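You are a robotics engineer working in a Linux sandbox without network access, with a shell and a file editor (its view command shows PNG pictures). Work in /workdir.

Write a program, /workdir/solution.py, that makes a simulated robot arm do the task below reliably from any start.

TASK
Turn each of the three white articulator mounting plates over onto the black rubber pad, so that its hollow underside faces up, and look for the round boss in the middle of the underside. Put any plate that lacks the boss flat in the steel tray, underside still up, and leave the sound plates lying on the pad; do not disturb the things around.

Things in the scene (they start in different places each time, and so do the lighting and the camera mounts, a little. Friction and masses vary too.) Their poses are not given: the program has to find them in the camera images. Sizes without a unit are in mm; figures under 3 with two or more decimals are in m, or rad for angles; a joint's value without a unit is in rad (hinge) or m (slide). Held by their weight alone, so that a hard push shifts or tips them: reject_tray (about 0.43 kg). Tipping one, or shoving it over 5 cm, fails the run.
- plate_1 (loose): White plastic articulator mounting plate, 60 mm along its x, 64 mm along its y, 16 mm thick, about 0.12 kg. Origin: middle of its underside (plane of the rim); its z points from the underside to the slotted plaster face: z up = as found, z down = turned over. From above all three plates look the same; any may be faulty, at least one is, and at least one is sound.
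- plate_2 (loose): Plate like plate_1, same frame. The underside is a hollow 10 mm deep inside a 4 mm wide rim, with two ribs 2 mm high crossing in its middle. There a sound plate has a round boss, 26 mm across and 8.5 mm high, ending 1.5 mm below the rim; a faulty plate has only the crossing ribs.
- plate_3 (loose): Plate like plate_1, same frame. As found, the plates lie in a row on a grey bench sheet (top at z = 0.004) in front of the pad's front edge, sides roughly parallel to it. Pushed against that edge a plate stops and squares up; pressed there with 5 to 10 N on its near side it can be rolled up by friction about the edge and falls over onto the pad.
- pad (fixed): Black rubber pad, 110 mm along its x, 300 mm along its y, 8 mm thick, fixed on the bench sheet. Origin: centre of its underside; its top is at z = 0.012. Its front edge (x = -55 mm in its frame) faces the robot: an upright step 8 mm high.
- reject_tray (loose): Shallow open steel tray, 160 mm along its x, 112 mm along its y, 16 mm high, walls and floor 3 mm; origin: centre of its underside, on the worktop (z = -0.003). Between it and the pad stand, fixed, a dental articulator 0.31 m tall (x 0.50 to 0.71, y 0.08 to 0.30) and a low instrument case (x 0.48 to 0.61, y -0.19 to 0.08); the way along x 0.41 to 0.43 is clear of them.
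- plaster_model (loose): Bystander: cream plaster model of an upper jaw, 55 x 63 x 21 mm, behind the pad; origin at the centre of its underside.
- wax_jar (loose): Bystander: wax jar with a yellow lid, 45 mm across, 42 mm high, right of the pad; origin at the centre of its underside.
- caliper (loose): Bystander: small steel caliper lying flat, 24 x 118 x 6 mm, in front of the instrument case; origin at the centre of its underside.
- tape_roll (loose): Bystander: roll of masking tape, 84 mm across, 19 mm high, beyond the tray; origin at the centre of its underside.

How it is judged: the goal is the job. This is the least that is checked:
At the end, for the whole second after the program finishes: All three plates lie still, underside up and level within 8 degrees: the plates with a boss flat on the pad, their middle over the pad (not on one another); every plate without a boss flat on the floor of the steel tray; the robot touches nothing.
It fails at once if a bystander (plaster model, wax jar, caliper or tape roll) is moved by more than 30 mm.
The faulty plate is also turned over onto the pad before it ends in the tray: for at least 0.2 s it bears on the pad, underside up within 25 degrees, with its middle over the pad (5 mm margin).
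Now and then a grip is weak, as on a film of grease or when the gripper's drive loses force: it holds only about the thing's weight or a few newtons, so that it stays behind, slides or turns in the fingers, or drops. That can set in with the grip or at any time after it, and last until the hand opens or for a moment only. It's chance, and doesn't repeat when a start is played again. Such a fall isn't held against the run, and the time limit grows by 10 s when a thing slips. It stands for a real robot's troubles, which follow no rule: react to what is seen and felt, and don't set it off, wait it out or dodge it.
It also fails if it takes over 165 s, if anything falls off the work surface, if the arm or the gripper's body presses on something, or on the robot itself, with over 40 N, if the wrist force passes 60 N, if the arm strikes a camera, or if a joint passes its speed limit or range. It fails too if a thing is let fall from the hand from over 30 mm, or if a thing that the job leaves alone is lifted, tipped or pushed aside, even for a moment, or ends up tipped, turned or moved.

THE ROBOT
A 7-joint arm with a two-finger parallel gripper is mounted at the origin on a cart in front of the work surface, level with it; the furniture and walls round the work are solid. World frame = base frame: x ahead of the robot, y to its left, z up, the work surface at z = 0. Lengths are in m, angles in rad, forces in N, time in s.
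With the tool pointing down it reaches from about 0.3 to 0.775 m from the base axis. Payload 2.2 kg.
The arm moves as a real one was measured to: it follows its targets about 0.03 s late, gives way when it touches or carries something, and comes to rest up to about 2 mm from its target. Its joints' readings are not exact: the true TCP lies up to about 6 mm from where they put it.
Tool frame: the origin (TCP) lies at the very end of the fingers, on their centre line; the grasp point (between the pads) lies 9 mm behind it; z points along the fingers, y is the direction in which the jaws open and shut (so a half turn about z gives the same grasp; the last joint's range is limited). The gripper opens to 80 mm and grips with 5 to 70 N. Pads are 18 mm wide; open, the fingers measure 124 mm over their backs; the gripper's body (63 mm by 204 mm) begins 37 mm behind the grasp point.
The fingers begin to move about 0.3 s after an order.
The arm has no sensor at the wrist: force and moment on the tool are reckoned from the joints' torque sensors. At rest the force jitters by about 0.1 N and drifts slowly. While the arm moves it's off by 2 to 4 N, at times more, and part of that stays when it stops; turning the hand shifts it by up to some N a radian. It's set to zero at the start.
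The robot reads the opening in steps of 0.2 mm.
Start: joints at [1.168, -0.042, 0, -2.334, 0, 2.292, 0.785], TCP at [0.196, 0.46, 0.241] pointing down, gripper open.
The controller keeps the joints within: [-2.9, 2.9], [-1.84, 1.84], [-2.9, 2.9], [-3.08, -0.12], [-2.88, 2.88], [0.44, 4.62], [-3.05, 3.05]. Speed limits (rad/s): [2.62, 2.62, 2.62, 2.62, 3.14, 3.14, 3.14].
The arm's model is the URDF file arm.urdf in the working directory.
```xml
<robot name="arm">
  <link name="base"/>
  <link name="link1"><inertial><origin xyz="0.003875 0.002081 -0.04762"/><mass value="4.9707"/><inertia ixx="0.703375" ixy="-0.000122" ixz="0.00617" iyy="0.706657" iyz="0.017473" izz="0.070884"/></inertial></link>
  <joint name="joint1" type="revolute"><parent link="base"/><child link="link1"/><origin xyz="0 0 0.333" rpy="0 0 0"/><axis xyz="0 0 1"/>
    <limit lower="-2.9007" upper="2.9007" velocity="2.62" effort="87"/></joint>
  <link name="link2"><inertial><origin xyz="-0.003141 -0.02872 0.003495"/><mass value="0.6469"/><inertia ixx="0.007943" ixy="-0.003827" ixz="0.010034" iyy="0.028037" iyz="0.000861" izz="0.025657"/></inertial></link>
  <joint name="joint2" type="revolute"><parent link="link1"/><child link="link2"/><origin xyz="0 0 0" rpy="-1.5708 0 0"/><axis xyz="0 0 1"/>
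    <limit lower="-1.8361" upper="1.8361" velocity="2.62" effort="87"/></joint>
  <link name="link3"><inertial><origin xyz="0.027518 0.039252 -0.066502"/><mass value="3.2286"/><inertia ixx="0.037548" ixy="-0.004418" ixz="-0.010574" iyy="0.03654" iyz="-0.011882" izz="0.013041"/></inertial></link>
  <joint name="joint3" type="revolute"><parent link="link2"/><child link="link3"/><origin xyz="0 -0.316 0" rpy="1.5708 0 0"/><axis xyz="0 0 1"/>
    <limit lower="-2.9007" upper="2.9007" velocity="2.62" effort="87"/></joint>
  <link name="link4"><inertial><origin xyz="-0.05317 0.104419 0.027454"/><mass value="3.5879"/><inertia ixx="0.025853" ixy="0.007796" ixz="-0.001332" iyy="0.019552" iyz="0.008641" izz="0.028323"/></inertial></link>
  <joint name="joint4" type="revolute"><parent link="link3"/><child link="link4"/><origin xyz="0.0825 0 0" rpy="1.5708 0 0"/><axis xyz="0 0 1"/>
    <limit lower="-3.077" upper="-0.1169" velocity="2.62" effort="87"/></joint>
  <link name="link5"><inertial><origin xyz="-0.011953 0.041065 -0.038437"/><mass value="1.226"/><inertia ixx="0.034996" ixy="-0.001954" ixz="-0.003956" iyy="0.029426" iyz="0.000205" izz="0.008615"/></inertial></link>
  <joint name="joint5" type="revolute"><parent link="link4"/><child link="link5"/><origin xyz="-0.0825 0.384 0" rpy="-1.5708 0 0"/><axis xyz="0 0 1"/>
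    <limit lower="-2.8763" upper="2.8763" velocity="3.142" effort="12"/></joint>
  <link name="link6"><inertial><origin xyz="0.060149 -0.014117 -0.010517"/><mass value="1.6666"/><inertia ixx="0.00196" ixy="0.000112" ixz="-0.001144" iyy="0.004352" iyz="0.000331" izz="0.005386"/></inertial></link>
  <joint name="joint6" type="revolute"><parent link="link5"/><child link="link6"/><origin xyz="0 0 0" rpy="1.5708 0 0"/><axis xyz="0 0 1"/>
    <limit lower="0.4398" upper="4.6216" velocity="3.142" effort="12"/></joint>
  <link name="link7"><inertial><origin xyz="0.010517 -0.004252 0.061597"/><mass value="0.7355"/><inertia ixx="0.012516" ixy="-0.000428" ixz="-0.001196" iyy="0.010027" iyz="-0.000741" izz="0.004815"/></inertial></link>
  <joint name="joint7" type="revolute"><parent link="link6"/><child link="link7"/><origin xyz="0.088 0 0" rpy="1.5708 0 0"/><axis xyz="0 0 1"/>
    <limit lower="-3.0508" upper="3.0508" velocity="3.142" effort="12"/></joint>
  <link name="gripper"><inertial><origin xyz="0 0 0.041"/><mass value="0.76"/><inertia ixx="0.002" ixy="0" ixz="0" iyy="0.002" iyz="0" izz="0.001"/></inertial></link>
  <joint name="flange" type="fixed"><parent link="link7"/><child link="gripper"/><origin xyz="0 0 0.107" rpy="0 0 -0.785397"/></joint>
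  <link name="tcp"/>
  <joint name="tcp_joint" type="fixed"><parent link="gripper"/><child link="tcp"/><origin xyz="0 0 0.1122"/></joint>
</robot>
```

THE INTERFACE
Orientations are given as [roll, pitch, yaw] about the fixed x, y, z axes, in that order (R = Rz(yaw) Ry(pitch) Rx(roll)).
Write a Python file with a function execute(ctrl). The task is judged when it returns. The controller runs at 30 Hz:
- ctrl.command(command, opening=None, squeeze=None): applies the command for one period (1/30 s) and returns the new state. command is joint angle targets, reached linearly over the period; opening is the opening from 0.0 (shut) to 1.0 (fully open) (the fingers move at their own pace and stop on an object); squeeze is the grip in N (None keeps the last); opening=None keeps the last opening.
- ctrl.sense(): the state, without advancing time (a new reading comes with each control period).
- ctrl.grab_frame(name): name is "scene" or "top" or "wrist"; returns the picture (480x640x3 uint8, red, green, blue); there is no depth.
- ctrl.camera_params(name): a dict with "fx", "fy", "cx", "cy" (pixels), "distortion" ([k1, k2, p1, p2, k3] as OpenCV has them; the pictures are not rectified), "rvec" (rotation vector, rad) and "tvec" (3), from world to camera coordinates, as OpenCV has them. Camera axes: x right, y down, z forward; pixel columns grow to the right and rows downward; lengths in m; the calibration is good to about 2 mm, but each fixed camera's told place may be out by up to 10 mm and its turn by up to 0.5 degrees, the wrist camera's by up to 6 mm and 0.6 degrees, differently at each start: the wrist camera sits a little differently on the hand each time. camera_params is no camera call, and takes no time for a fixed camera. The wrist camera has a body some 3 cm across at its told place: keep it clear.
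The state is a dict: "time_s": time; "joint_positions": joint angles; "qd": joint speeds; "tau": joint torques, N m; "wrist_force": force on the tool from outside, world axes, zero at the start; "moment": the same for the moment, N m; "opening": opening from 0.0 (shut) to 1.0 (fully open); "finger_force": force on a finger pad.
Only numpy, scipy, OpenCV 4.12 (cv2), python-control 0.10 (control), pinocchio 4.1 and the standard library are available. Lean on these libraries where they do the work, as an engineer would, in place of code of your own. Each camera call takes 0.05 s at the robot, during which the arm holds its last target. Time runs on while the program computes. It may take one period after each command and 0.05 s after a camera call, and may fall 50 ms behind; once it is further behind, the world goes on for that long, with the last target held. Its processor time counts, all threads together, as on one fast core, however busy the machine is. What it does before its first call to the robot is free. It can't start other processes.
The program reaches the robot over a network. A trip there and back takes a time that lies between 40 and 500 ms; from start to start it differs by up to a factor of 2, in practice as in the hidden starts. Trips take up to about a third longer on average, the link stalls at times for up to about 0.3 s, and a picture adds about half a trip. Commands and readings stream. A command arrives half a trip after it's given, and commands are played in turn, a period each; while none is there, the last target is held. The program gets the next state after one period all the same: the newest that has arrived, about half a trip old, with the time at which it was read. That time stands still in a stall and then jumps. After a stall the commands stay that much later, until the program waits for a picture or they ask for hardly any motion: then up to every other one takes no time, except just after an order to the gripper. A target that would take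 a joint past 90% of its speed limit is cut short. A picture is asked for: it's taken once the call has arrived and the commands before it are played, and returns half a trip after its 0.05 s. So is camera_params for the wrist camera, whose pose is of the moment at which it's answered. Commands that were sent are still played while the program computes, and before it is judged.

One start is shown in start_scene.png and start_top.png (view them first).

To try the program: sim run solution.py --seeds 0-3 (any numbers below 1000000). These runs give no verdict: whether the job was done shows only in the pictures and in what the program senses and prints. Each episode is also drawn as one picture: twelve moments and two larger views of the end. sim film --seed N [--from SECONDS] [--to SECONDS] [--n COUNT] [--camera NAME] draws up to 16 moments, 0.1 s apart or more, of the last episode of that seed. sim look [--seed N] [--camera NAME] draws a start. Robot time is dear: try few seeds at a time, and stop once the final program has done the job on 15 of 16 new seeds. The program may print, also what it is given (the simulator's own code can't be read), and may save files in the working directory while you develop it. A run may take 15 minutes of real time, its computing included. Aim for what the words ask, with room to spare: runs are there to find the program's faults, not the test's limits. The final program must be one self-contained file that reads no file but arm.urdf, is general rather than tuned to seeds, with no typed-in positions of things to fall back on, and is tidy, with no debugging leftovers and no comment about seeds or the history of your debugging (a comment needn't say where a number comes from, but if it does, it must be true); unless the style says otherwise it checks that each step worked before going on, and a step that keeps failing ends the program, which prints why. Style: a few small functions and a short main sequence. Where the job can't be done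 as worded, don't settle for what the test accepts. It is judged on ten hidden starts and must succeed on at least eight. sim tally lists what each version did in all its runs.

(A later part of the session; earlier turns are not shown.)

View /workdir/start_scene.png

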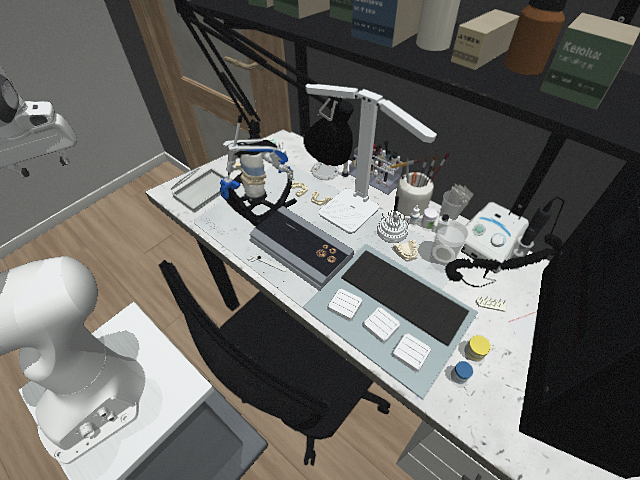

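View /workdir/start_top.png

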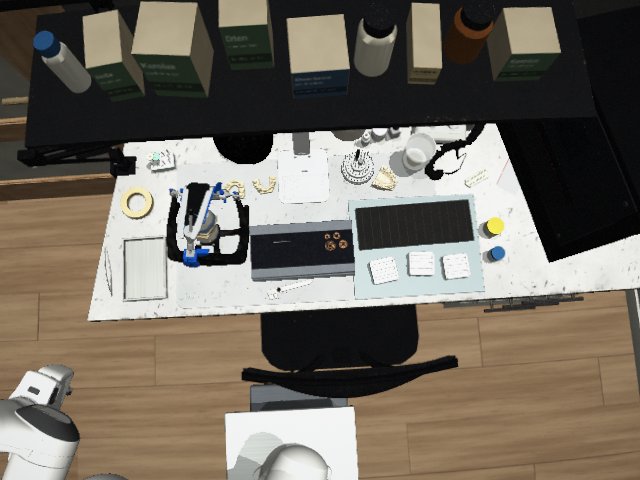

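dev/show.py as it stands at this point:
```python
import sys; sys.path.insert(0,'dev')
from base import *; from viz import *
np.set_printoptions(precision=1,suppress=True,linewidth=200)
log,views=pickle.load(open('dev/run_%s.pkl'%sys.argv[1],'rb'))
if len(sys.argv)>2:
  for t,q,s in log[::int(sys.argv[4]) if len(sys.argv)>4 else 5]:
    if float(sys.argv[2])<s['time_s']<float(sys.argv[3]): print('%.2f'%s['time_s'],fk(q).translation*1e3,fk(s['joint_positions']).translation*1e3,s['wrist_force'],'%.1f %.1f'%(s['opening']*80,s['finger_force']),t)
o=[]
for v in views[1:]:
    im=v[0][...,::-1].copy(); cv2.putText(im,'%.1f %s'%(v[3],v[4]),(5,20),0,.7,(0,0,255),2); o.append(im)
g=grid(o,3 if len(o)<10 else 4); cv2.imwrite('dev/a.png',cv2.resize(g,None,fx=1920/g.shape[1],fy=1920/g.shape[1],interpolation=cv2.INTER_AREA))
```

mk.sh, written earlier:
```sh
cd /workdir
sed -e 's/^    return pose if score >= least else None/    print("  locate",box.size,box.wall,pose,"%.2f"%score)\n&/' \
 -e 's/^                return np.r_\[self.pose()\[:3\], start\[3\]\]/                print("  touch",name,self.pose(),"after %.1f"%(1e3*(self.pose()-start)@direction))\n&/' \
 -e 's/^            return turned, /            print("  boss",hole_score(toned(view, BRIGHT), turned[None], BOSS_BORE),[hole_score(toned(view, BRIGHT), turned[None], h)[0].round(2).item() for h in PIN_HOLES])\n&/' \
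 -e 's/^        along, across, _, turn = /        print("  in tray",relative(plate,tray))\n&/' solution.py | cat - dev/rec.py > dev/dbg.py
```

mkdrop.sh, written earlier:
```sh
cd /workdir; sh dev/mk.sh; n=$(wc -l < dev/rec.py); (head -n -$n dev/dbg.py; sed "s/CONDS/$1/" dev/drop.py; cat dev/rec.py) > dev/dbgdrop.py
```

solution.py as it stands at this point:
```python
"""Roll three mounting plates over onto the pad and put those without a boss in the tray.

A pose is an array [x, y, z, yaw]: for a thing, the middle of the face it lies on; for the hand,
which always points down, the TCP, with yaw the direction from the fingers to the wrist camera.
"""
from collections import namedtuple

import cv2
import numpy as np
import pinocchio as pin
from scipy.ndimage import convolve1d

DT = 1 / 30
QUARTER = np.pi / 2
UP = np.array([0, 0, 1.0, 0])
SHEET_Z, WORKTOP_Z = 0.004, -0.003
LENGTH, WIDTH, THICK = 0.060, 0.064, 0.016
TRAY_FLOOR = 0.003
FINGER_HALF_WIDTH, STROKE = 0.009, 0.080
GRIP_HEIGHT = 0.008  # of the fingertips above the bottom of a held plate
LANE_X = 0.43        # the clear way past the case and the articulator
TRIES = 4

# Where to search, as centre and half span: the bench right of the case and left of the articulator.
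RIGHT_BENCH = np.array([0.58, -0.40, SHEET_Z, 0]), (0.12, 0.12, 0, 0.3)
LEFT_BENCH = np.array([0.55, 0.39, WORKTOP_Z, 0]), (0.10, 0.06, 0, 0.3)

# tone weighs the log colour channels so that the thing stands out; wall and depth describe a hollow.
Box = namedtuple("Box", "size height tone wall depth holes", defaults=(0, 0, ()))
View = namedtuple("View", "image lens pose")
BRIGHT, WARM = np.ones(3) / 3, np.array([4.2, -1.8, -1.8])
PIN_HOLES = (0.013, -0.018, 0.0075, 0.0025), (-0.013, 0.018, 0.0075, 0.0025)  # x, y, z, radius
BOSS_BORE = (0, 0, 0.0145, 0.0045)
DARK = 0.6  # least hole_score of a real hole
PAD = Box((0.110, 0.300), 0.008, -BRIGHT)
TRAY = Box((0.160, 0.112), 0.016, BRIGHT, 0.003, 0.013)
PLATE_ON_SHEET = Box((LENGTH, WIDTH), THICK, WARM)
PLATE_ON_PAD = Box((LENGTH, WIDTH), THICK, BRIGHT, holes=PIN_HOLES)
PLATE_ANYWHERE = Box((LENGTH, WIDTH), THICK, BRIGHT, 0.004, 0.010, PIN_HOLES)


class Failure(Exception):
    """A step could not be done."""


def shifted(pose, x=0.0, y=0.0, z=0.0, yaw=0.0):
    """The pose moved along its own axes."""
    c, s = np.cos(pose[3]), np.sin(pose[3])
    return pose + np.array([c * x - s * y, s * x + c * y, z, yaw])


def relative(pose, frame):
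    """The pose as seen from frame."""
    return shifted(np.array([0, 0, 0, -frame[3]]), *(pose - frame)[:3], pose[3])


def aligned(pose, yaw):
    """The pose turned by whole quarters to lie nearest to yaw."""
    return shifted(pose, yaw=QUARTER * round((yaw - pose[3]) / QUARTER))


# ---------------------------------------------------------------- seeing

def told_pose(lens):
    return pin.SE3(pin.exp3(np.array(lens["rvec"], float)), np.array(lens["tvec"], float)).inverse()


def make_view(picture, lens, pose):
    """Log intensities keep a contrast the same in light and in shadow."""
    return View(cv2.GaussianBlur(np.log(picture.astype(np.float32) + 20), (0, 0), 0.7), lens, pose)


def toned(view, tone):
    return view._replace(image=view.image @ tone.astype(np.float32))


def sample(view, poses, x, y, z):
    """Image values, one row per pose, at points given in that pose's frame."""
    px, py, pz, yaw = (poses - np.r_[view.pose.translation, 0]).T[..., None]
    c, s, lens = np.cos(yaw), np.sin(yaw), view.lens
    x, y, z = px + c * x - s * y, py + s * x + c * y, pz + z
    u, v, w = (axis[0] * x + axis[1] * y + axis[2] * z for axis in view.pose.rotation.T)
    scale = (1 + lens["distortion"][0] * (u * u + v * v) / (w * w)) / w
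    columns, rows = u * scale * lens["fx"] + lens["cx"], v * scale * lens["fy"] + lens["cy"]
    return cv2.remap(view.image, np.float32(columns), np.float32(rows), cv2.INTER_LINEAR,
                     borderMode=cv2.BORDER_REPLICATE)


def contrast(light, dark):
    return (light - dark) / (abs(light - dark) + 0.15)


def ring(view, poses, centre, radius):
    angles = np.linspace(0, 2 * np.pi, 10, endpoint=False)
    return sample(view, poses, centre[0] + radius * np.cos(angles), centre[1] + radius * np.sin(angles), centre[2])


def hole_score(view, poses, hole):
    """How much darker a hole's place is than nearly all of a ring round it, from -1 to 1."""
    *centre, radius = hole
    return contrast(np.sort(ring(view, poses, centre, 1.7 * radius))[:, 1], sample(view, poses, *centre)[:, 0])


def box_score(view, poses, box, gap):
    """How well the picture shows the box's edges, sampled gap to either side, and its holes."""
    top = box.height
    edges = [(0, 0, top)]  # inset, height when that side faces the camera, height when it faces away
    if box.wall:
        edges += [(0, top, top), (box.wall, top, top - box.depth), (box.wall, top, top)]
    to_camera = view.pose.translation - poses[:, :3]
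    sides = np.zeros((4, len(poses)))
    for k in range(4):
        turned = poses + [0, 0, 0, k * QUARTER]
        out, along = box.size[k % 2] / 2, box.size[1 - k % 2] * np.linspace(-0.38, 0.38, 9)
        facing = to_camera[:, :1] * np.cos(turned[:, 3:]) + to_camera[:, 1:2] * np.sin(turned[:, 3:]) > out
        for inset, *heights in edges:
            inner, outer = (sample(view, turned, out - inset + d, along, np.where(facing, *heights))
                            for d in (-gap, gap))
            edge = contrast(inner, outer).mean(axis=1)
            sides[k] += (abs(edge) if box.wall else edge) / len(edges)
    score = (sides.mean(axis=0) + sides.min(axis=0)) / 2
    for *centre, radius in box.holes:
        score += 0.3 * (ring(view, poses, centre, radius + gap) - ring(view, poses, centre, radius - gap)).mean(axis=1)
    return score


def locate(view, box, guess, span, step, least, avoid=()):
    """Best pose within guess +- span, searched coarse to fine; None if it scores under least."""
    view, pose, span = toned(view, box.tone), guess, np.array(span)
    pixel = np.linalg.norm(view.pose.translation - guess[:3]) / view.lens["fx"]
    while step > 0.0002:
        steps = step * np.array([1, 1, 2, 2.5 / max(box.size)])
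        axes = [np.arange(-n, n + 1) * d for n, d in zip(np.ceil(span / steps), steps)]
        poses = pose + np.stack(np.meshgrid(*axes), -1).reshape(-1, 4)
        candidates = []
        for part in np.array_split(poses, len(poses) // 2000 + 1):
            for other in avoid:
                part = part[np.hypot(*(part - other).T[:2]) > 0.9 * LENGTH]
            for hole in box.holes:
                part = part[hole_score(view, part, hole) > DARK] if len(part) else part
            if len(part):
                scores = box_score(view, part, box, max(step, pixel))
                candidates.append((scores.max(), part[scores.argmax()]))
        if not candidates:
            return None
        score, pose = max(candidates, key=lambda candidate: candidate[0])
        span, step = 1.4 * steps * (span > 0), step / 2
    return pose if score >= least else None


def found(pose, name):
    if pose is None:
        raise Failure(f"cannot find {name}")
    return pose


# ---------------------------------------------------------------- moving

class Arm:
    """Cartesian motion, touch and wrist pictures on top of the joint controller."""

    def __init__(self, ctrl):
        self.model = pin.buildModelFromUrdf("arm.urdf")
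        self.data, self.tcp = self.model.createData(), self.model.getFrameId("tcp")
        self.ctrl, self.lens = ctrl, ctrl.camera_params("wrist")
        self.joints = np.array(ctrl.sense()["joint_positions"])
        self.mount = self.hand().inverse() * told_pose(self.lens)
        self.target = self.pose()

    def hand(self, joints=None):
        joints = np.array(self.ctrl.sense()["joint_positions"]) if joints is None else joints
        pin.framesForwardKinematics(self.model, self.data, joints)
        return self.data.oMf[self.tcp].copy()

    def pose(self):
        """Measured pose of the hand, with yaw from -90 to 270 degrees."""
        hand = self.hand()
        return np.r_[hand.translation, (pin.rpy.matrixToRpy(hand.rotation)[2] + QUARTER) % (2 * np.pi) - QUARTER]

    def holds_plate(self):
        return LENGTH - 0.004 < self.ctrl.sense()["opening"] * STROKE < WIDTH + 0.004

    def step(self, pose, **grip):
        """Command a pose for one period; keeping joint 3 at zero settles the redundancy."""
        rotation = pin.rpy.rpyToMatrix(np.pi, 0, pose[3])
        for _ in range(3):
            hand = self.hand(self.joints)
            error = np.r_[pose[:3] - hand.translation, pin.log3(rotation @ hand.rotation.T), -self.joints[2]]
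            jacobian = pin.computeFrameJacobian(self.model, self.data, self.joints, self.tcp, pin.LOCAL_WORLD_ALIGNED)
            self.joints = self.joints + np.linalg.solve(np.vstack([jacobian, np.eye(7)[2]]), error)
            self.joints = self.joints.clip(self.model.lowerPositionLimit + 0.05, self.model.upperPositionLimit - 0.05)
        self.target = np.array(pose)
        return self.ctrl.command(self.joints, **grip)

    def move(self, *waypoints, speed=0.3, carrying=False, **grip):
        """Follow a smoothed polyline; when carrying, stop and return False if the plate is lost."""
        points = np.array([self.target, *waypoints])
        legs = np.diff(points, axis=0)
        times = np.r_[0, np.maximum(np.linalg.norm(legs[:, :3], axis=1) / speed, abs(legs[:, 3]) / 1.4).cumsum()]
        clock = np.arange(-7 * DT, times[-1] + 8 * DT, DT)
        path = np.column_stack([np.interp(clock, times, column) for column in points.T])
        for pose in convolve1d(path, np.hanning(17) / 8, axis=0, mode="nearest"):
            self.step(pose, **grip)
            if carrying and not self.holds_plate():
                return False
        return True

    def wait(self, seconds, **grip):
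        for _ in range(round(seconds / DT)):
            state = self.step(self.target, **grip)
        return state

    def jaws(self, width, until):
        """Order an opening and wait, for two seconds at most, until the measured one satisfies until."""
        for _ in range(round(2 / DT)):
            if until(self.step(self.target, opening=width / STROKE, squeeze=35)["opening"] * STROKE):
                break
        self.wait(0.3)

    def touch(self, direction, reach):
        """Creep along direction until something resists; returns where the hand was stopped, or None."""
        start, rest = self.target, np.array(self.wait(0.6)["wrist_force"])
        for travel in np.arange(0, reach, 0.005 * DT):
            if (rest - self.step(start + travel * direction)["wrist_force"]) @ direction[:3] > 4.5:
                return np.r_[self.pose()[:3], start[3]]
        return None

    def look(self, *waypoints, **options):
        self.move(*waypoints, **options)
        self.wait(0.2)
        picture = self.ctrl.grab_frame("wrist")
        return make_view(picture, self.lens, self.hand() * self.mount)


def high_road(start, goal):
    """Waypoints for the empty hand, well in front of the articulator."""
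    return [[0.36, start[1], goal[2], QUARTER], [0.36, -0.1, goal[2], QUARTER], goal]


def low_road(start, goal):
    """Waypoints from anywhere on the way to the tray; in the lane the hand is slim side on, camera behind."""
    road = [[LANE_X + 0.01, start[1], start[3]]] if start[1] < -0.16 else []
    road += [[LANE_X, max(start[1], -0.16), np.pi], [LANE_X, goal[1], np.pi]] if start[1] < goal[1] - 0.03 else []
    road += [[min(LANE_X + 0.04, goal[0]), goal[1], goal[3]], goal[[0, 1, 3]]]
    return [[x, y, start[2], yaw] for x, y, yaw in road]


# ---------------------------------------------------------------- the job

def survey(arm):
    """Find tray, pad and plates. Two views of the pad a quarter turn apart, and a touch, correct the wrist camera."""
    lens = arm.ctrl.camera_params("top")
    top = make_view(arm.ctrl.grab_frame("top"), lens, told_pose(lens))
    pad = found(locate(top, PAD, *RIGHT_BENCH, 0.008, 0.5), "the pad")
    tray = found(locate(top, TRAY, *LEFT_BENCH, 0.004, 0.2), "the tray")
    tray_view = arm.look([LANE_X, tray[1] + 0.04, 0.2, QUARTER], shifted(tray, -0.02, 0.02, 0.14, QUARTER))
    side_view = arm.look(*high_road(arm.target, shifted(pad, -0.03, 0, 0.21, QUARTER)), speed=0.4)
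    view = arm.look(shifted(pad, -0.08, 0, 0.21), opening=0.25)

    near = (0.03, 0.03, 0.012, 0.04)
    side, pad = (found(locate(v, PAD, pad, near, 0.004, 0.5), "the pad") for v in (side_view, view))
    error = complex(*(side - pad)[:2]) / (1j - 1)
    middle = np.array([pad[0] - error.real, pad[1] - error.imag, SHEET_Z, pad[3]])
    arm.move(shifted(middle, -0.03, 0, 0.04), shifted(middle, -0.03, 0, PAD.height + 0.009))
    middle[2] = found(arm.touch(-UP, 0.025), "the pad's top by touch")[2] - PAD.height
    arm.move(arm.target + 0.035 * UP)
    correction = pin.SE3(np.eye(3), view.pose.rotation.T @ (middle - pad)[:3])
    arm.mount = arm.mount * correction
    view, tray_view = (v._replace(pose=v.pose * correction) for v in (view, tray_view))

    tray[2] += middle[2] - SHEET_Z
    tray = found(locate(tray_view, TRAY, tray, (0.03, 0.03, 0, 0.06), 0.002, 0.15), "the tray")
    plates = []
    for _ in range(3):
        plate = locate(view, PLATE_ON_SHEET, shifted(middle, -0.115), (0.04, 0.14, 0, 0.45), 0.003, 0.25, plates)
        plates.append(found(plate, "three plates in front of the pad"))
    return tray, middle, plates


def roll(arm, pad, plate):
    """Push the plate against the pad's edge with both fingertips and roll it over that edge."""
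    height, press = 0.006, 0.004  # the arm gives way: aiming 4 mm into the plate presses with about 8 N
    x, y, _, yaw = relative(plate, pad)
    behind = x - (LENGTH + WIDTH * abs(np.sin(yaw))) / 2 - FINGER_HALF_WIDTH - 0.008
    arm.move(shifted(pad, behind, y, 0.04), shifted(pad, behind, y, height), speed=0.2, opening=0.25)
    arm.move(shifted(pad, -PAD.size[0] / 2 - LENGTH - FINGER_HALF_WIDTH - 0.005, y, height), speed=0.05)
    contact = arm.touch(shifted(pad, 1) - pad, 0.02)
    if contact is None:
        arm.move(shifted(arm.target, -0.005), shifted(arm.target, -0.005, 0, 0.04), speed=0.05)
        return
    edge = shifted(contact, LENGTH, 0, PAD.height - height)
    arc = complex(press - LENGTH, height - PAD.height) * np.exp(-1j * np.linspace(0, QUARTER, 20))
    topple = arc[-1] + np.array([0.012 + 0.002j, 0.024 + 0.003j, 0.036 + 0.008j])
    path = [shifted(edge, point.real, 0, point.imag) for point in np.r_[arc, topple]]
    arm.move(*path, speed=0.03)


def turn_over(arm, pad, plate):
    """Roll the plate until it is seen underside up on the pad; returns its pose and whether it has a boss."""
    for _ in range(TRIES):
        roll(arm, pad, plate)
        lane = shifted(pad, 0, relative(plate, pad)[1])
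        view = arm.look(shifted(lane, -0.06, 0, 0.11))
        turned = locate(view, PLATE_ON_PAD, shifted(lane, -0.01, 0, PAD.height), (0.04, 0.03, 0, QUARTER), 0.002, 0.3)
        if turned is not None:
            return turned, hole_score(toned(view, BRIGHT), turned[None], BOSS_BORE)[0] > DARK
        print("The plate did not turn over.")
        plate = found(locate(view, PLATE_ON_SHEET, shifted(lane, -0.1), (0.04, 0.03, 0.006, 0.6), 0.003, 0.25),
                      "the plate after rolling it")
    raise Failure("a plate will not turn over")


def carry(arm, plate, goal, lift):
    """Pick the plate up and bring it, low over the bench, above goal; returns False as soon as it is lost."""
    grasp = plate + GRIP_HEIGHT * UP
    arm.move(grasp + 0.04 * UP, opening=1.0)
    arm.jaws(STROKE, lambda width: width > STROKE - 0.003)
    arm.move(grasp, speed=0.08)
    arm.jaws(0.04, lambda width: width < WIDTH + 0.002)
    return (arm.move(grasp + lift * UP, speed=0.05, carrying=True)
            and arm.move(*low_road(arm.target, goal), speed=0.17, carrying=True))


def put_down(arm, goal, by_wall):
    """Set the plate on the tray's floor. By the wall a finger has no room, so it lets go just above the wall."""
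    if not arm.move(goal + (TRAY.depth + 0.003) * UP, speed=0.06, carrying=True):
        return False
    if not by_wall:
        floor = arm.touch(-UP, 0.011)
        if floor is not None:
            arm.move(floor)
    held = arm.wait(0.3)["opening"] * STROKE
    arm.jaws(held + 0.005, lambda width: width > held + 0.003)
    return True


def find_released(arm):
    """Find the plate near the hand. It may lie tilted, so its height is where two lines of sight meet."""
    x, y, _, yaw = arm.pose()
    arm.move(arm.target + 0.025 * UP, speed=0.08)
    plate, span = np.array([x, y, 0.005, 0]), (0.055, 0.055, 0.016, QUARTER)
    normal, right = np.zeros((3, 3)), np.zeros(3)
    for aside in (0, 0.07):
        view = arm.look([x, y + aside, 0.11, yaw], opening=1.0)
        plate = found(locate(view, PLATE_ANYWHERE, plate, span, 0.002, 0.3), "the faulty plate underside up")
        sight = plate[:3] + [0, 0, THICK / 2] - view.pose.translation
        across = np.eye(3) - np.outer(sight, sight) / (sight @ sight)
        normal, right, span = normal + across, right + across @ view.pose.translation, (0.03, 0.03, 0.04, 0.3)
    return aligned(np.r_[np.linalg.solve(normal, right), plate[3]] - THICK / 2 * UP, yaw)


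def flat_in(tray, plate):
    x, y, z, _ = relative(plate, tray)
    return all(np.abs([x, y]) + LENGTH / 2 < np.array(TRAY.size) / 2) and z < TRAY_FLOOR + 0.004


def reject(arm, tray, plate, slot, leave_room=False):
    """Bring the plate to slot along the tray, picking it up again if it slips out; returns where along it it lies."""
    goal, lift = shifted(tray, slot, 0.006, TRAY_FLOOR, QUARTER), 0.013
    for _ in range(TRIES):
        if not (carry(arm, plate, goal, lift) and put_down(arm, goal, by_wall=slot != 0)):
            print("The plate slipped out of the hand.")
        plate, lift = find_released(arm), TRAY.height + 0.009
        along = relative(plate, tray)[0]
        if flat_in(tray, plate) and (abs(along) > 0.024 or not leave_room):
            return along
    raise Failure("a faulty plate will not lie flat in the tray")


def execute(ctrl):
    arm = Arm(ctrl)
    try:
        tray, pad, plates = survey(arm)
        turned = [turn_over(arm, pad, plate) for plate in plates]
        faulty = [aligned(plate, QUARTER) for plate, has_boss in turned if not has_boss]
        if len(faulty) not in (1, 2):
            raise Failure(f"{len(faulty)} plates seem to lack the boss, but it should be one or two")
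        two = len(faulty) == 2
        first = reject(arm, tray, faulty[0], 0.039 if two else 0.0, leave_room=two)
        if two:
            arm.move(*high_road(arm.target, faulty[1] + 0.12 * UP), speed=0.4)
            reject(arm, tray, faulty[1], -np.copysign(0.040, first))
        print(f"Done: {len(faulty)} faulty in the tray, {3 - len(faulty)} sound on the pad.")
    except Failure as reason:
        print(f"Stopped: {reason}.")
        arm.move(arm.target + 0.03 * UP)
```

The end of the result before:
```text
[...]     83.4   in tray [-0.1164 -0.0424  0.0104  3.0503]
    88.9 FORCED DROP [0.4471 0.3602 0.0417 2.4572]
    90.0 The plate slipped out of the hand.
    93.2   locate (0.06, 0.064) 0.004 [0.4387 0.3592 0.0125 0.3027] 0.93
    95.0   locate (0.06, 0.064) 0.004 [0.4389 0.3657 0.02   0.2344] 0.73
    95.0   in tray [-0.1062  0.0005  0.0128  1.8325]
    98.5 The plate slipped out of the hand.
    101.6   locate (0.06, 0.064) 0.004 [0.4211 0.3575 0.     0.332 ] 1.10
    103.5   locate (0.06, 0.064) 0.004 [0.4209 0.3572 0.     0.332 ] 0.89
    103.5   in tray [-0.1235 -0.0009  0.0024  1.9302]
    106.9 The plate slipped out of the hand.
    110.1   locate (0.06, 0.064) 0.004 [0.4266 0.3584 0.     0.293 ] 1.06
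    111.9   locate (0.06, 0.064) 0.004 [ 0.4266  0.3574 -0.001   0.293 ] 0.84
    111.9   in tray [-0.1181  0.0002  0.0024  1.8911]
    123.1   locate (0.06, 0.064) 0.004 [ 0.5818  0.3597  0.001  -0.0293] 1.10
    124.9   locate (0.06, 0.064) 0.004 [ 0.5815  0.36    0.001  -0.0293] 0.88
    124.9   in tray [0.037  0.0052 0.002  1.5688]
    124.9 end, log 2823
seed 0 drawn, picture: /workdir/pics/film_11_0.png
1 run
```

```bash
cd /workdir; python3 dev/show.py 2823 29.8 32.6 4; python3 dev/show.py 2823 97 99 5;python3 dev/show.py 2823 105.3 107.5 5
```

View /workdir/dev/a.png

```text
29.93 [ 565.  -351.4   21.3] [ 563.8 -350.7   20.6] [-3.6  1.9  0.7] 80.0 0.0 reject/carry/jaws/bad
30.04 [ 565.  -351.4   21.3] [ 564.2 -351.    21. ] [-3.   1.4  0.9] 80.0 0.0 reject/carry/jaws/bad
30.15 [ 565.  -351.4   21.3] [ 564.3 -351.1   21.1] [-2.9  1.4  0.9] 80.0 0.0 reject/carry/jaws/bad
30.15 [ 565.  -351.4   21.3] [ 564.3 -351.1   21.1] [-2.9  1.4  0.9] 80.0 0.0 reject/carry/jaws/bad
30.46 [ 565.  -351.4   21.3] [ 564.3 -351.1   21.1] [-2.6  1.4  0.8] 70.1 0.0 reject/carry/jaws/bad
30.58 [ 565.  -351.4   21.3] [ 564.3 -351.1   21.1] [-2.8  1.5  0.8] 59.3 35.0 reject/carry/jaws/wait/bad
30.71 [ 565.  -351.4   21.3] [ 564.3 -351.    21.1] [-2.7  1.7  1. ] 59.3 35.0 reject/carry/jaws/wait/bad
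30.86 [ 565.  -351.4   21.3] [ 564.3 -351.    21.1] [-2.3  1.4  0.9] 59.6 3.5 reject/carry/move/bad
31.00 [ 565.  -351.4   21.7] [ 564.3 -351.1   21.1] [-2.4  1.3  1. ] 59.6 3.3 reject/carry/move/bad
31.12 [ 565.  -351.4   24.2] [ 564.3 -351.1   21.1] [-2.4  1.3  0.9] 59.6 3.3 reject/carry/move/bad
31.26 [ 565.  -351.4   29.3] [ 564.3 -351.    21.1] [-2.4  1.3  1. ] 59.6 3.3 reject/carry/move/bad
31.39 [ 565.  -351.4   33.2] [ 564.3 -351.1   21.1] [-2.4  1.4  1. ] 59.6 3.3 reject/carry/move/bad
31.52 [ 565.  -351.4   34.3] [ 564.3 -351.1   21.1] [-2.7  1.5  0.4] 59.6 3.3 reject/carry/move/bad
31.66 [ 565.  -351.4   34.3] [ 565.1 -351.6   23.6] [-3.1  0.7 -0.8] 59.6 3.3 reject/carry/move/bad
31.79 [ 562.6 -351.4   34.3] [ 565.6 -351.9   30. ] [-2.7  0.4 -0.8] 56.0 0.0 reject/carry/move/bad
31.93 [ 562.6 -351.4   34.6] [ 565.5 -351.9   34.2] [-1.2  0.2 -1.6] 40.9 0.0 reject/find_released/move/bad
32.07 [ 562.6 -351.4   37.5] [ 564.9 -351.5   33.7] [-1.4  0.5 -1.2] 40.0 0.0 reject/find_released/move/bad
32.19 [ 562.6 -351.4   45.2] [ 564.8 -351.4   33.7] [-1.2  0.2 -0.8] 40.0 0.0 reject/find_released/move/bad
32.33 [ 562.6 -351.4   54. ] [ 562.7 -351.2   33.2] [-2.   1.  -0.5] 40.0 0.0 reject/find_released/move/bad
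32.43 [ 562.6 -351.4   58.6] [ 562.6 -351.4   33.8] [-1.5  1.3 -1.5] 40.0 0.0 reject/find_released/move/bad
32.59 [ 562.6 -351.4   59.3] [ 563.5 -351.9   37.7] [-2.  -1.  -2.5] 40.0 0.0 reject/find_released/move/bad
97.13 [438.3 358.6  19.1] [436.7 357.2  41.7] [-2.7 -1.5  1.5] 80.0 0.0 reject/carry/move/bad
97.30 [438.3 358.6  19.1] [436.9 357.4  27.9] [-4.1 -0.8 -0. ] 80.0 0.0 reject/carry/jaws/bad
97.47 [438.3 358.6  19.1] [437.1 357.5  19.7] [-3.5  2.9  2. ] 80.0 0.0 reject/carry/jaws/bad
97.63 [438.3 358.6  19.1] [437.5 357.9  18.8] [-3.   1.4  2.2] 80.0 0.0 reject/carry/jaws/bad
97.79 [438.3 358.6  19.1] [437.6 358.   18.9] [-3.7  1.5  1.9] 80.0 0.0 reject/carry/jaws/bad
97.95 [438.3 358.6  19.1] [437.6 358.   18.9] [-3.7  1.6  1.8] 80.0 0.0 reject/carry/jaws/bad
98.12 [438.3 358.6  19.1] [437.6 358.   18.9] [-3.6  1.6  1.7] 67.7 0.0 reject/carry/jaws/bad
98.28 [438.3 358.6  19.1] [437.6 358.   18.9] [-3.2  1.6  1.8] 52.0 0.1 reject/carry/jaws/wait/bad
98.47 [438.3 358.6  19.1] [437.6 358.   18.9] [-3.6  1.7  1.8] 40.4 0.0 reject/carry/jaws/wait/bad
98.63 [438.3 358.6  19.3] [437.6 358.   18.9] [-3.3  1.8  1.8] 40.0 0.0 reject/find_released/move/bad
98.78 [438.3 358.6  23.7] [437.6 358.   18.9] [-3.2  2.   1.9] 40.0 0.0 reject/find_released/move/bad
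98.96 [438.3 358.6  34.7] [437.6 358.   18.9] [-3.2  1.9  1.8] 40.0 0.0 reject/find_released/move/bad
105.37 [421.  357.7  13.3] [420.3 357.   47.2] [-3.7 -0.1  0.3] 80.0 0.0 reject/carry/move/bad
105.53 [421.  357.7   8.9] [419.4 356.3  38.2] [-4.3 -0.5  1.5] 80.0 0.0 reject/carry/move/bad
105.68 [421.  357.7   8.7] [419.5 356.4  23.8] [-4.4  0.7  0.7] 80.0 0.0 reject/carry/jaws/bad
105.86 [421.  357.7   8.7] [420.2 357.   13.3] [-6.3 -1.   8.7] 80.0 4.0 reject/carry/jaws/bad
106.03 [421.  357.7   8.7] [420.8 357.5  13.2] [-6.3 -0.5 10.4] 80.0 4.6 reject/carry/jaws/bad
106.20 [421.  357.7   8.7] [420.8 357.5  13.2] [-6.4 -0.5 10.5] 80.0 4.6 reject/carry/jaws/bad
106.36 [421.  357.7   8.7] [420.8 357.5  13.2] [-6.4 -0.5 10.5] 80.0 4.6 reject/carry/jaws/bad
106.53 [421.  357.7   8.7] [423.2 358.5  12.9] [-2.7  0.2  8.1] 70.1 3.8 reject/carry/jaws/bad
106.69 [421.  357.7   8.7] [423.6 358.7  13.3] [-7.5 -1.  13.4] 53.8 6.1 reject/carry/jaws/wait/bad
106.84 [421.  357.7   8.7] [421.9 358.4  13.4] [-4.7 -0.3  9.1] 41.5 4.8 reject/carry/jaws/wait/bad
107.03 [421.  357.7   8.8] [421.9 358.4  13.4] [-5.5 -0.1  9.6] 40.1 5.0 reject/find_released/move/bad
107.17 [421.  357.7  11.8] [421.9 358.4  13.4] [-5.5 -0.3  9.6] 40.1 5.0 reject/find_released/move/bad
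107.37 [421.  357.7  21.9] [421.9 358.4  13.4] [-5.5 -0.3  9.6] 40.1 5.0 reject/find_released/move/bad
```

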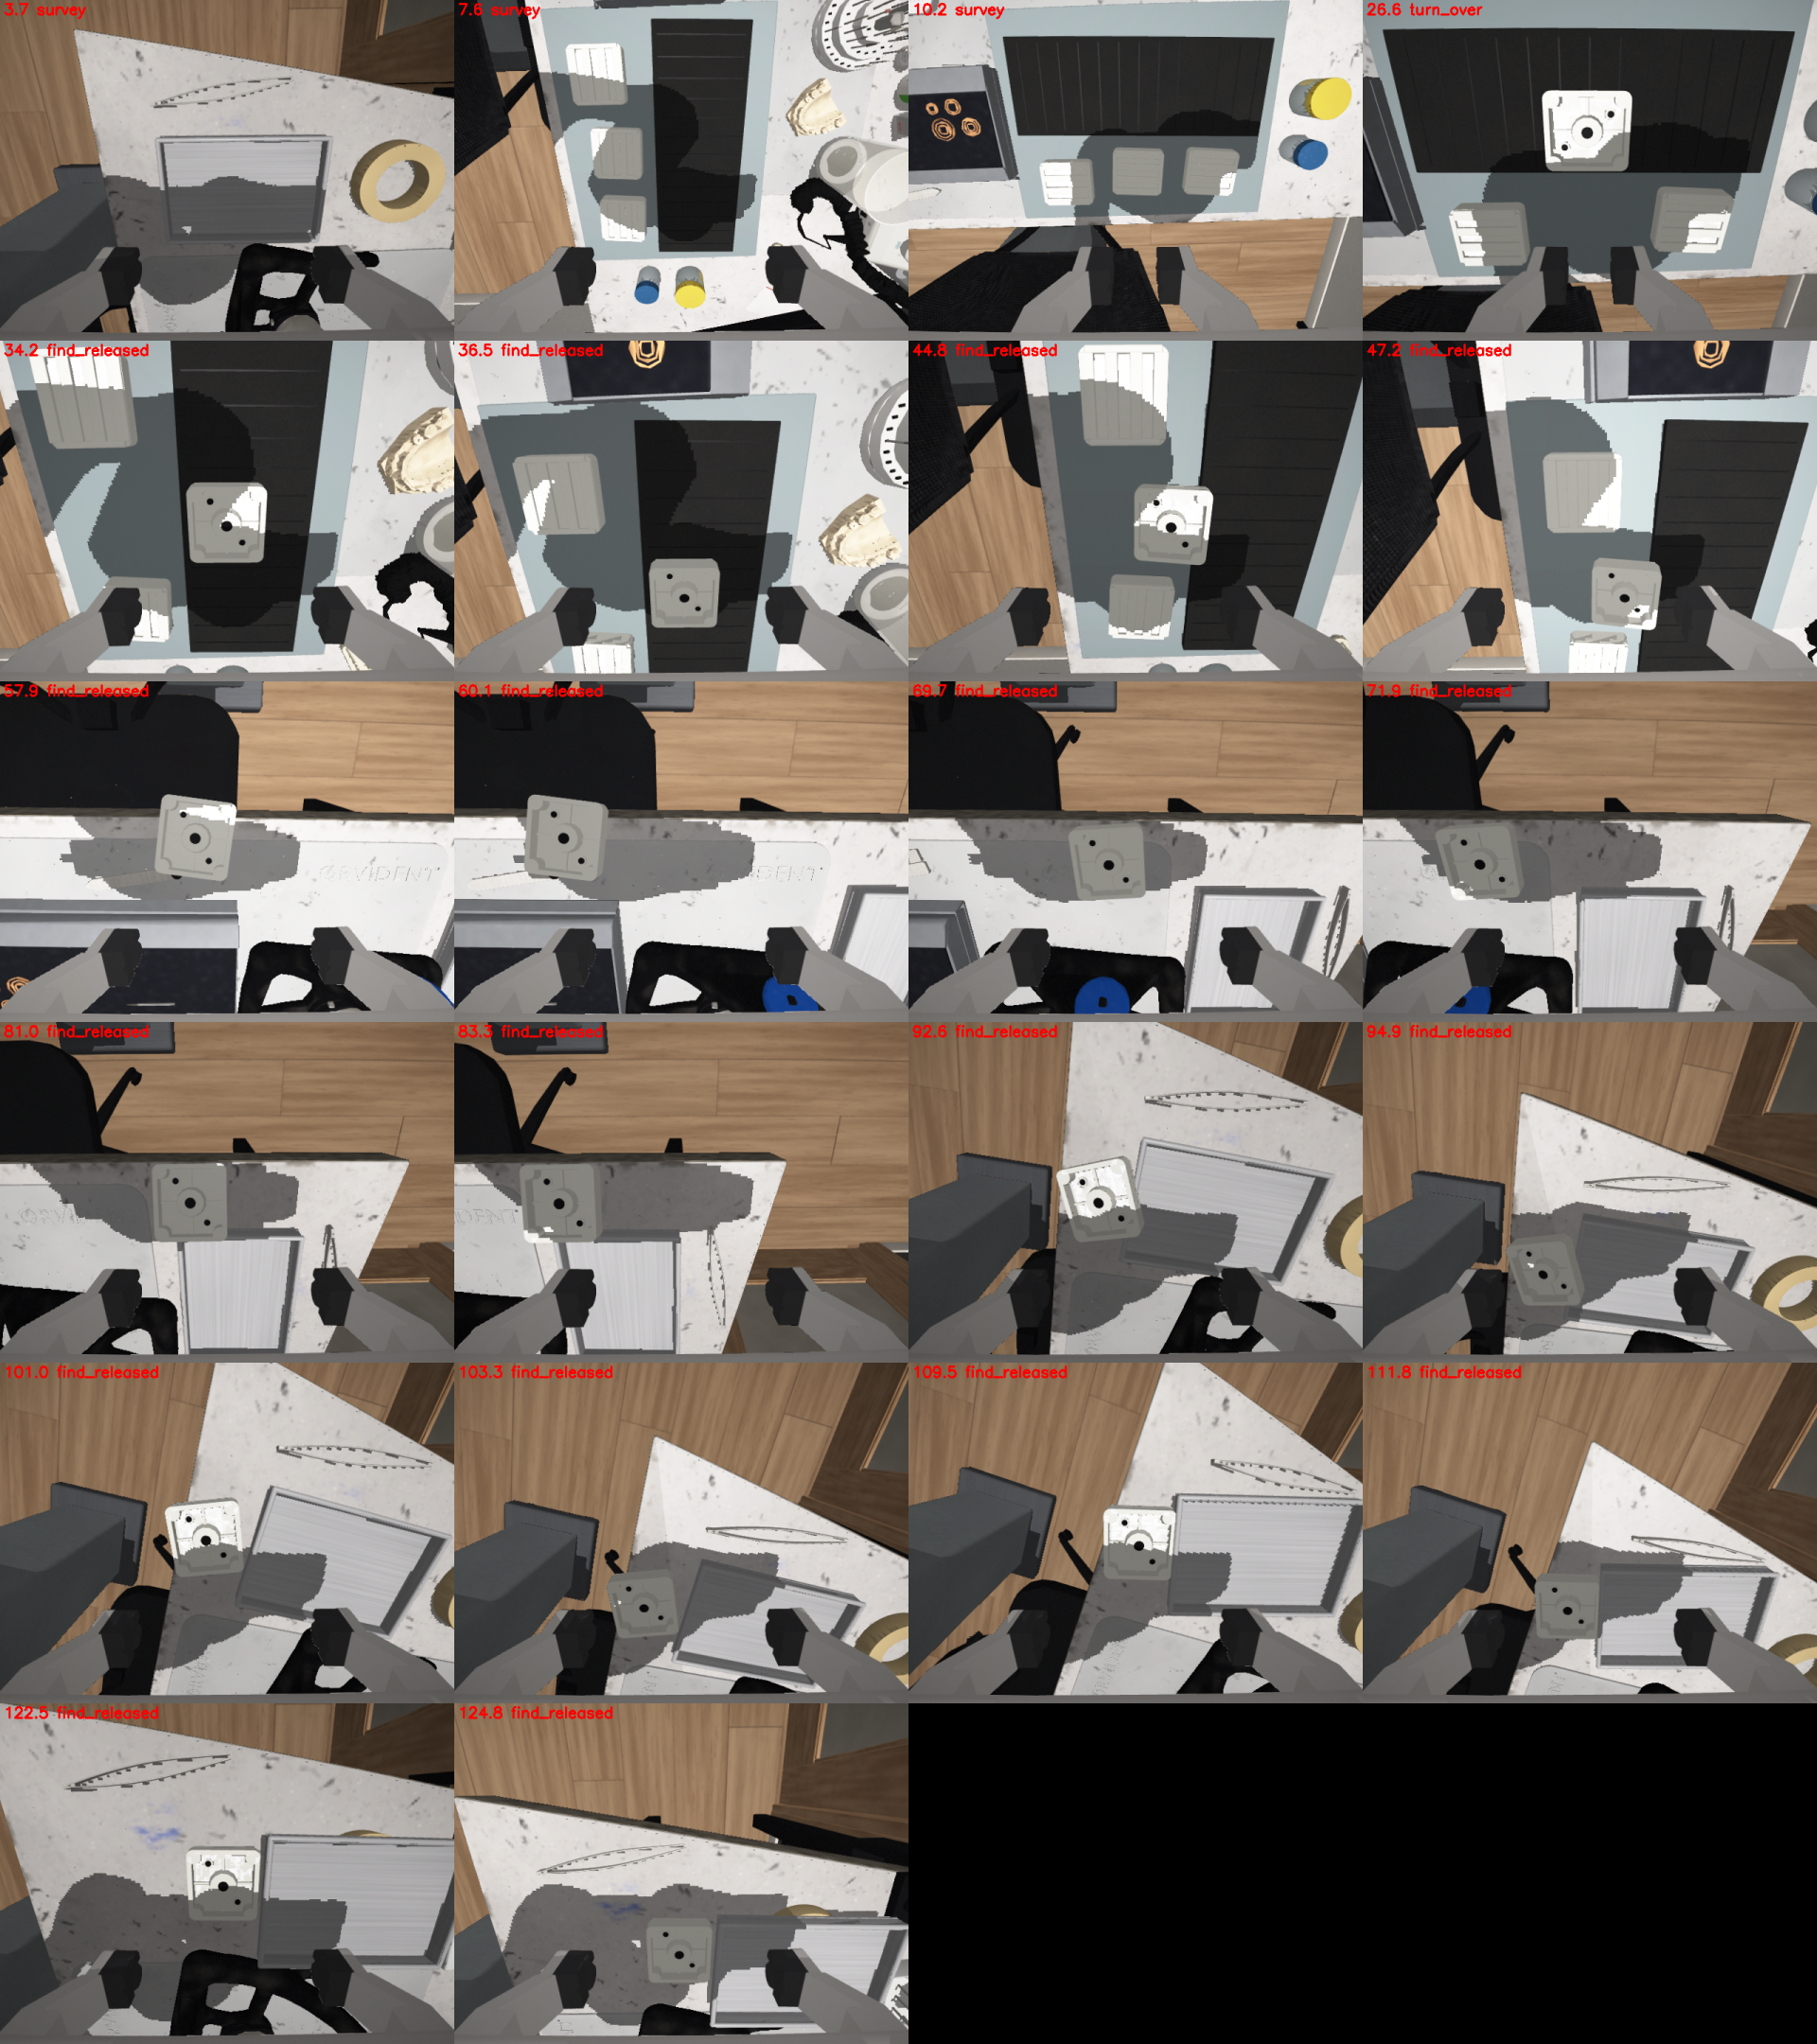

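```bash
cd /workdir; python3 - <<'E'
import pickle
log,_=pickle.load(open('dev/run_2823.pkl','rb'))
for a,b in zip(log,log[1:]):
    if 'carry/jaws' in a[0] and 'jaws' not in b[0] and a[2]['opening']<.95: print(a[2]['time_s'],a[2]['opening']*80,a[2]['finger_force'])
s=open('solution.py').read()
def rep(a,b):
    global s
    assert s.count(a)==1,a
    s=s.replace(a,b)
a=s.index('def carry('); b=s.index('def put_down(')
s=s[:a]+'''def pick_up(arm, plate):
    """Grip the plate and lift it just high enough to clear the tray's wall; returns whether it came along."""
    over_sheet = plate[1] < CASE_Y
    in_lane = not over_sheet and plate[0] < LANE_X + 0.04
    grasp = aligned(plate, np.radians(160 if in_lane else 100)) + GRIP_HEIGHT * UP
    across = LENGTH if abs(np.sin(grasp[3] - plate[3])) > 0.5 else WIDTH
    arm.move(grasp + 0.04 * UP, opening=1.0)
    arm.jaws(STROKE, lambda width: width > STROKE - 0.003)
    arm.move(grasp, speed=0.08)
    held = arm.jaws(0.04, lambda width: width < across + 0.002)
    if not -0.003 < held - across < 0.0015:  # missed it, or caught something else with it
        arm.jaws(STROKE, lambda width: width > STROKE - 0.003)
        return False
    return arm.move(grasp + (0.015 if over_sheet else 0.022) * UP, speed=0.05, carrying=True)


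'''+s[b:]
rep('''        self.wait(0.3)

''','''        return self.wait(0.3)["opening"] * STROKE

''')
rep('"""Order an opening and wait, for two seconds at most, until the measured one satisfies until."""','"""Order an opening, wait (two seconds at most) for the measured one to satisfy until, and return it."""')
rep('''the case and the articulator
TRIES''','''the case and the articulator
CASE_Y = -0.19       # where the case begins, coming from the pad
TRIES''')
a=s.index('def find_released('); b=s.index('def execute(')
s=s[:a]+'''def find_released(arm):
    """Find the plate near the hand, and a view of it. It may lie tilted, so two lines of sight fix its middle."""
    x, y, _, yaw = arm.pose()
    arm.move(arm.target + 0.025 * UP, speed=0.08)
    views = [arm.look([x, y + aside, 0.11, yaw], opening=1.0) for aside in (0, 0.07)]
    plate, span = np.array([x, y, 0.005, 0]), (0.055, 0.055, 0.016, QUARTER)
    normal, right = np.zeros((3, 3)), np.zeros(3)
    for view in views:
        plate = found(locate(view, PLATE_ANYWHERE, plate, span, 0.002, 0.3), "the faulty plate underside up")
        sight = plate[:3] + [0, 0, THICK / 2] - view.pose.translation
        across = np.eye(3) - np.outer(sight, sight) / (sight @ sight)
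        normal, right, span = normal + across, right + across @ view.pose.translation, (0.03, 0.03, 0.04, 0.3)
    return np.r_[np.linalg.solve(normal, right), plate[3]] - THICK / 2 * UP, views[0]


def flat_in(tray, plate):
    x, y, z, _ = relative(plate, tray)
    return all(np.abs([x, y]) + LENGTH / 2 < np.array(TRAY.size) / 2) and z < TRAY_FLOOR + 0.004


def reject(arm, tray, plate, slot, leave_room=False):
    """Bring the plate to slot along the tray, picking it up again if it slips; returns tray and plate as last seen."""
    for _ in range(TRIES):
        goal = shifted(tray, slot, 0.006, TRAY_FLOOR, QUARTER)
        if not (pick_up(arm, plate) and arm.move(*low_road(arm.target, goal), speed=0.17, carrying=True)
                and put_down(arm, goal, by_wall=slot != 0)):
            print("The plate did not stay in the hand.")
        plate, view = find_released(arm)
        if flat_in(tray, plate):
            tray = found(locate(view, TRAY, tray, (0.012, 0.012, 0, 0.08), 0.002, 0.15), "the tray round the plate")
        if flat_in(tray, plate) and (abs(relative(plate, tray)[0]) > 0.024 or not leave_room):
            return tray, plate
    raise Failure("a faulty plate will not lie flat in the tray")


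'''+s[b:]
rep('[aligned(plate, QUARTER) for plate, has','[plate for plate, has')
rep('        first = reject','        tray, first = reject')
rep('-np.copysign(0.040, first))','-np.copysign(0.039, relative(first, tray)[0]))')
rep('faulty[1] + 0.12 * UP','aligned(faulty[1], QUARTER) + 0.12 * UP')
rep('[[0.36, start[1], goal[2], QUARTER], [0.36, -0.1,','[[0.38, start[1], goal[2], QUARTER], [0.38, -0.1,')
open('solution.py','w').write(s)
E
cat > dev/t4.py <<'E'
import sys; sys.path.insert(0,'.')
from solution import *; import pickle
np.set_printoptions(precision=4,suppress=True,linewidth=200)
log,views=pickle.load(open('dev/run_2823.pkl','rb'))
for p,l,H,t,_ in views[13::2]:
    v=make_view(p,l,pin.SE3(H)); r=locate(v,TRAY,np.array([0.5445,0.3552,-0.0017,-0.0273]),(0.012,0.012,0,0.08),0.002,0); print(t,r,box_score(toned(v,BRIGHT),r[None],TRAY,.0007))
E
python3 dev/t4.py
sed -i 's/^ -e .s\/^        along = \/.*\/. solution/ -e '"'"'s\/^        plate, view = find_released(arm)\/\&; print("  in tray",relative(plate,tray))\/'"'"' solution/' dev/mk.sh
sh dev/mkdrop.sh '[lambda p:p[1]>.33 and p[3]<2.5, lambda p:p[1]>.33 and p[3]<3.0, lambda p:p[1]>.33 and p[3]<1.95]'; grep -c "in tray" dev/dbgdrop.py; sim run dev/dbgdrop.py --seeds 0-0
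```

```text
30.825 59.603478260869565 4.500038176774979
39.9917 59.29937888198758 34.976853132247925
50.7083 59.14732919254658 34.850121134550136
63.8 59.451428571428565 34.37121798408043
75.625 58.99527950310559 34.992855191230774
86.85 59.75552795031056 34.054618942318484
98.4667 40.44521739130435 0.0
106.8667 40.901366459627326 4.77729253929283
115.3083 62.03627329192546 34.98355150222778
81.0 [ 0.5425  0.3552 -0.0017 -0.0195] [0.2809]
92.5583 [ 0.53    0.3539 -0.0017 -0.0195] [0.2335]
100.975 [ 0.539   0.353  -0.0017 -0.0234] [0.2947]
109.45 [ 0.537   0.3625 -0.0017 -0.0234] [0.1013]
122.4667 [ 0.536   0.3432 -0.0017 -0.0312] [0.1291]
1
seed 0: ran (69.47 s, 2.72 s of it while the program computed)
  peaks (forces smoothed over 0.04 s; joint_speed as a share of its limit): {'wrist_N': 10.16, 'joint_speed': 0.53}
  printed:
    0.9   locate (0.11, 0.3) 0 [ 0.588  -0.348   0.004  -0.0417] 0.86
    1.1   locate (0.16, 0.112) 0.003 [ 0.5443  0.3585 -0.003  -0.0352] 0.56
    10.1   locate (0.11, 0.3) 0 [ 0.5817 -0.3558  0.007  -0.0396] 0.83
    10.2   locate (0.11, 0.3) 0 [ 0.5782 -0.3525  0.006  -0.0396] 0.84
    14.0   touch [ 0.5505 -0.3505  0.0133 -0.0374] after 7.7
    14.7   locate (0.16, 0.112) 0.003 [ 0.5443  0.355  -0.0017 -0.0273] 0.31
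    14.7   locate (0.06, 0.064) 0 [ 0.4795 -0.3478  0.0053 -0.0689] 0.75
    14.8   locate (0.06, 0.064) 0 [ 0.4757 -0.4423  0.0053 -0.0835] 0.72
    14.8   locate (0.06, 0.064) 0 [ 0.4675 -0.2548  0.0053 -0.0249] 0.58
    20.0   touch [ 0.4586 -0.3466  0.0116 -0.0384] after 5.9
    26.4   locate (0.06, 0.064) 0 [ 0.5649 -0.3512  0.0133 -0.0396] 1.48
    26.4   boss [0.9123] [0.9100000262260437, 0.8999999761581421]
    32.0 The plate did not stay in the hand.
    36.7   locate (0.06, 0.064) 0.004 [ 0.5654 -0.3489  0.0155 -0.0391] 1.17
    36.9   locate (0.06, 0.064) 0.004 [ 0.5651 -0.3492  0.015  -0.0391] 1.11
    36.9   in tray [ 0.0403 -0.7032  0.0168 -0.0117]
    46.8 FORCED DROP [0.4471 0.3599 0.0381 2.4582]
    47.9 The plate did not stay in the hand.
    52.8   locate (0.06, 0.064) 0.004 [0.4372 0.3604 0.0115 0.2441] 0.93
    52.9   locate (0.06, 0.064) 0.004 [0.4377 0.3687 0.0215 0.1855] 0.75
    52.9   in tray [-0.1074  0.0021  0.012   0.2129]
    58.6 FORCED DROP [0.4439 0.36   0.0404 2.9538]
    67.8   locate (0.06, 0.064) 0.004 [ 0.5838  0.3621  0.0035 -1.4648] 1.13
    67.9   locate (0.06, 0.064) 0.004 [ 0.583   0.3629  0.0035 -1.4551] 0.92
    67.9   in tray [ 0.0389  0.0074  0.0031 -1.4277]
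    67.9   locate (0.16, 0.112) 0.003 [ 0.5405  0.353  -0.0017 -0.0195] 0.35
    67.9 end, log 2823
seed 0 drawn, picture: /workdir/pics/film_12_0.png
1 run
```

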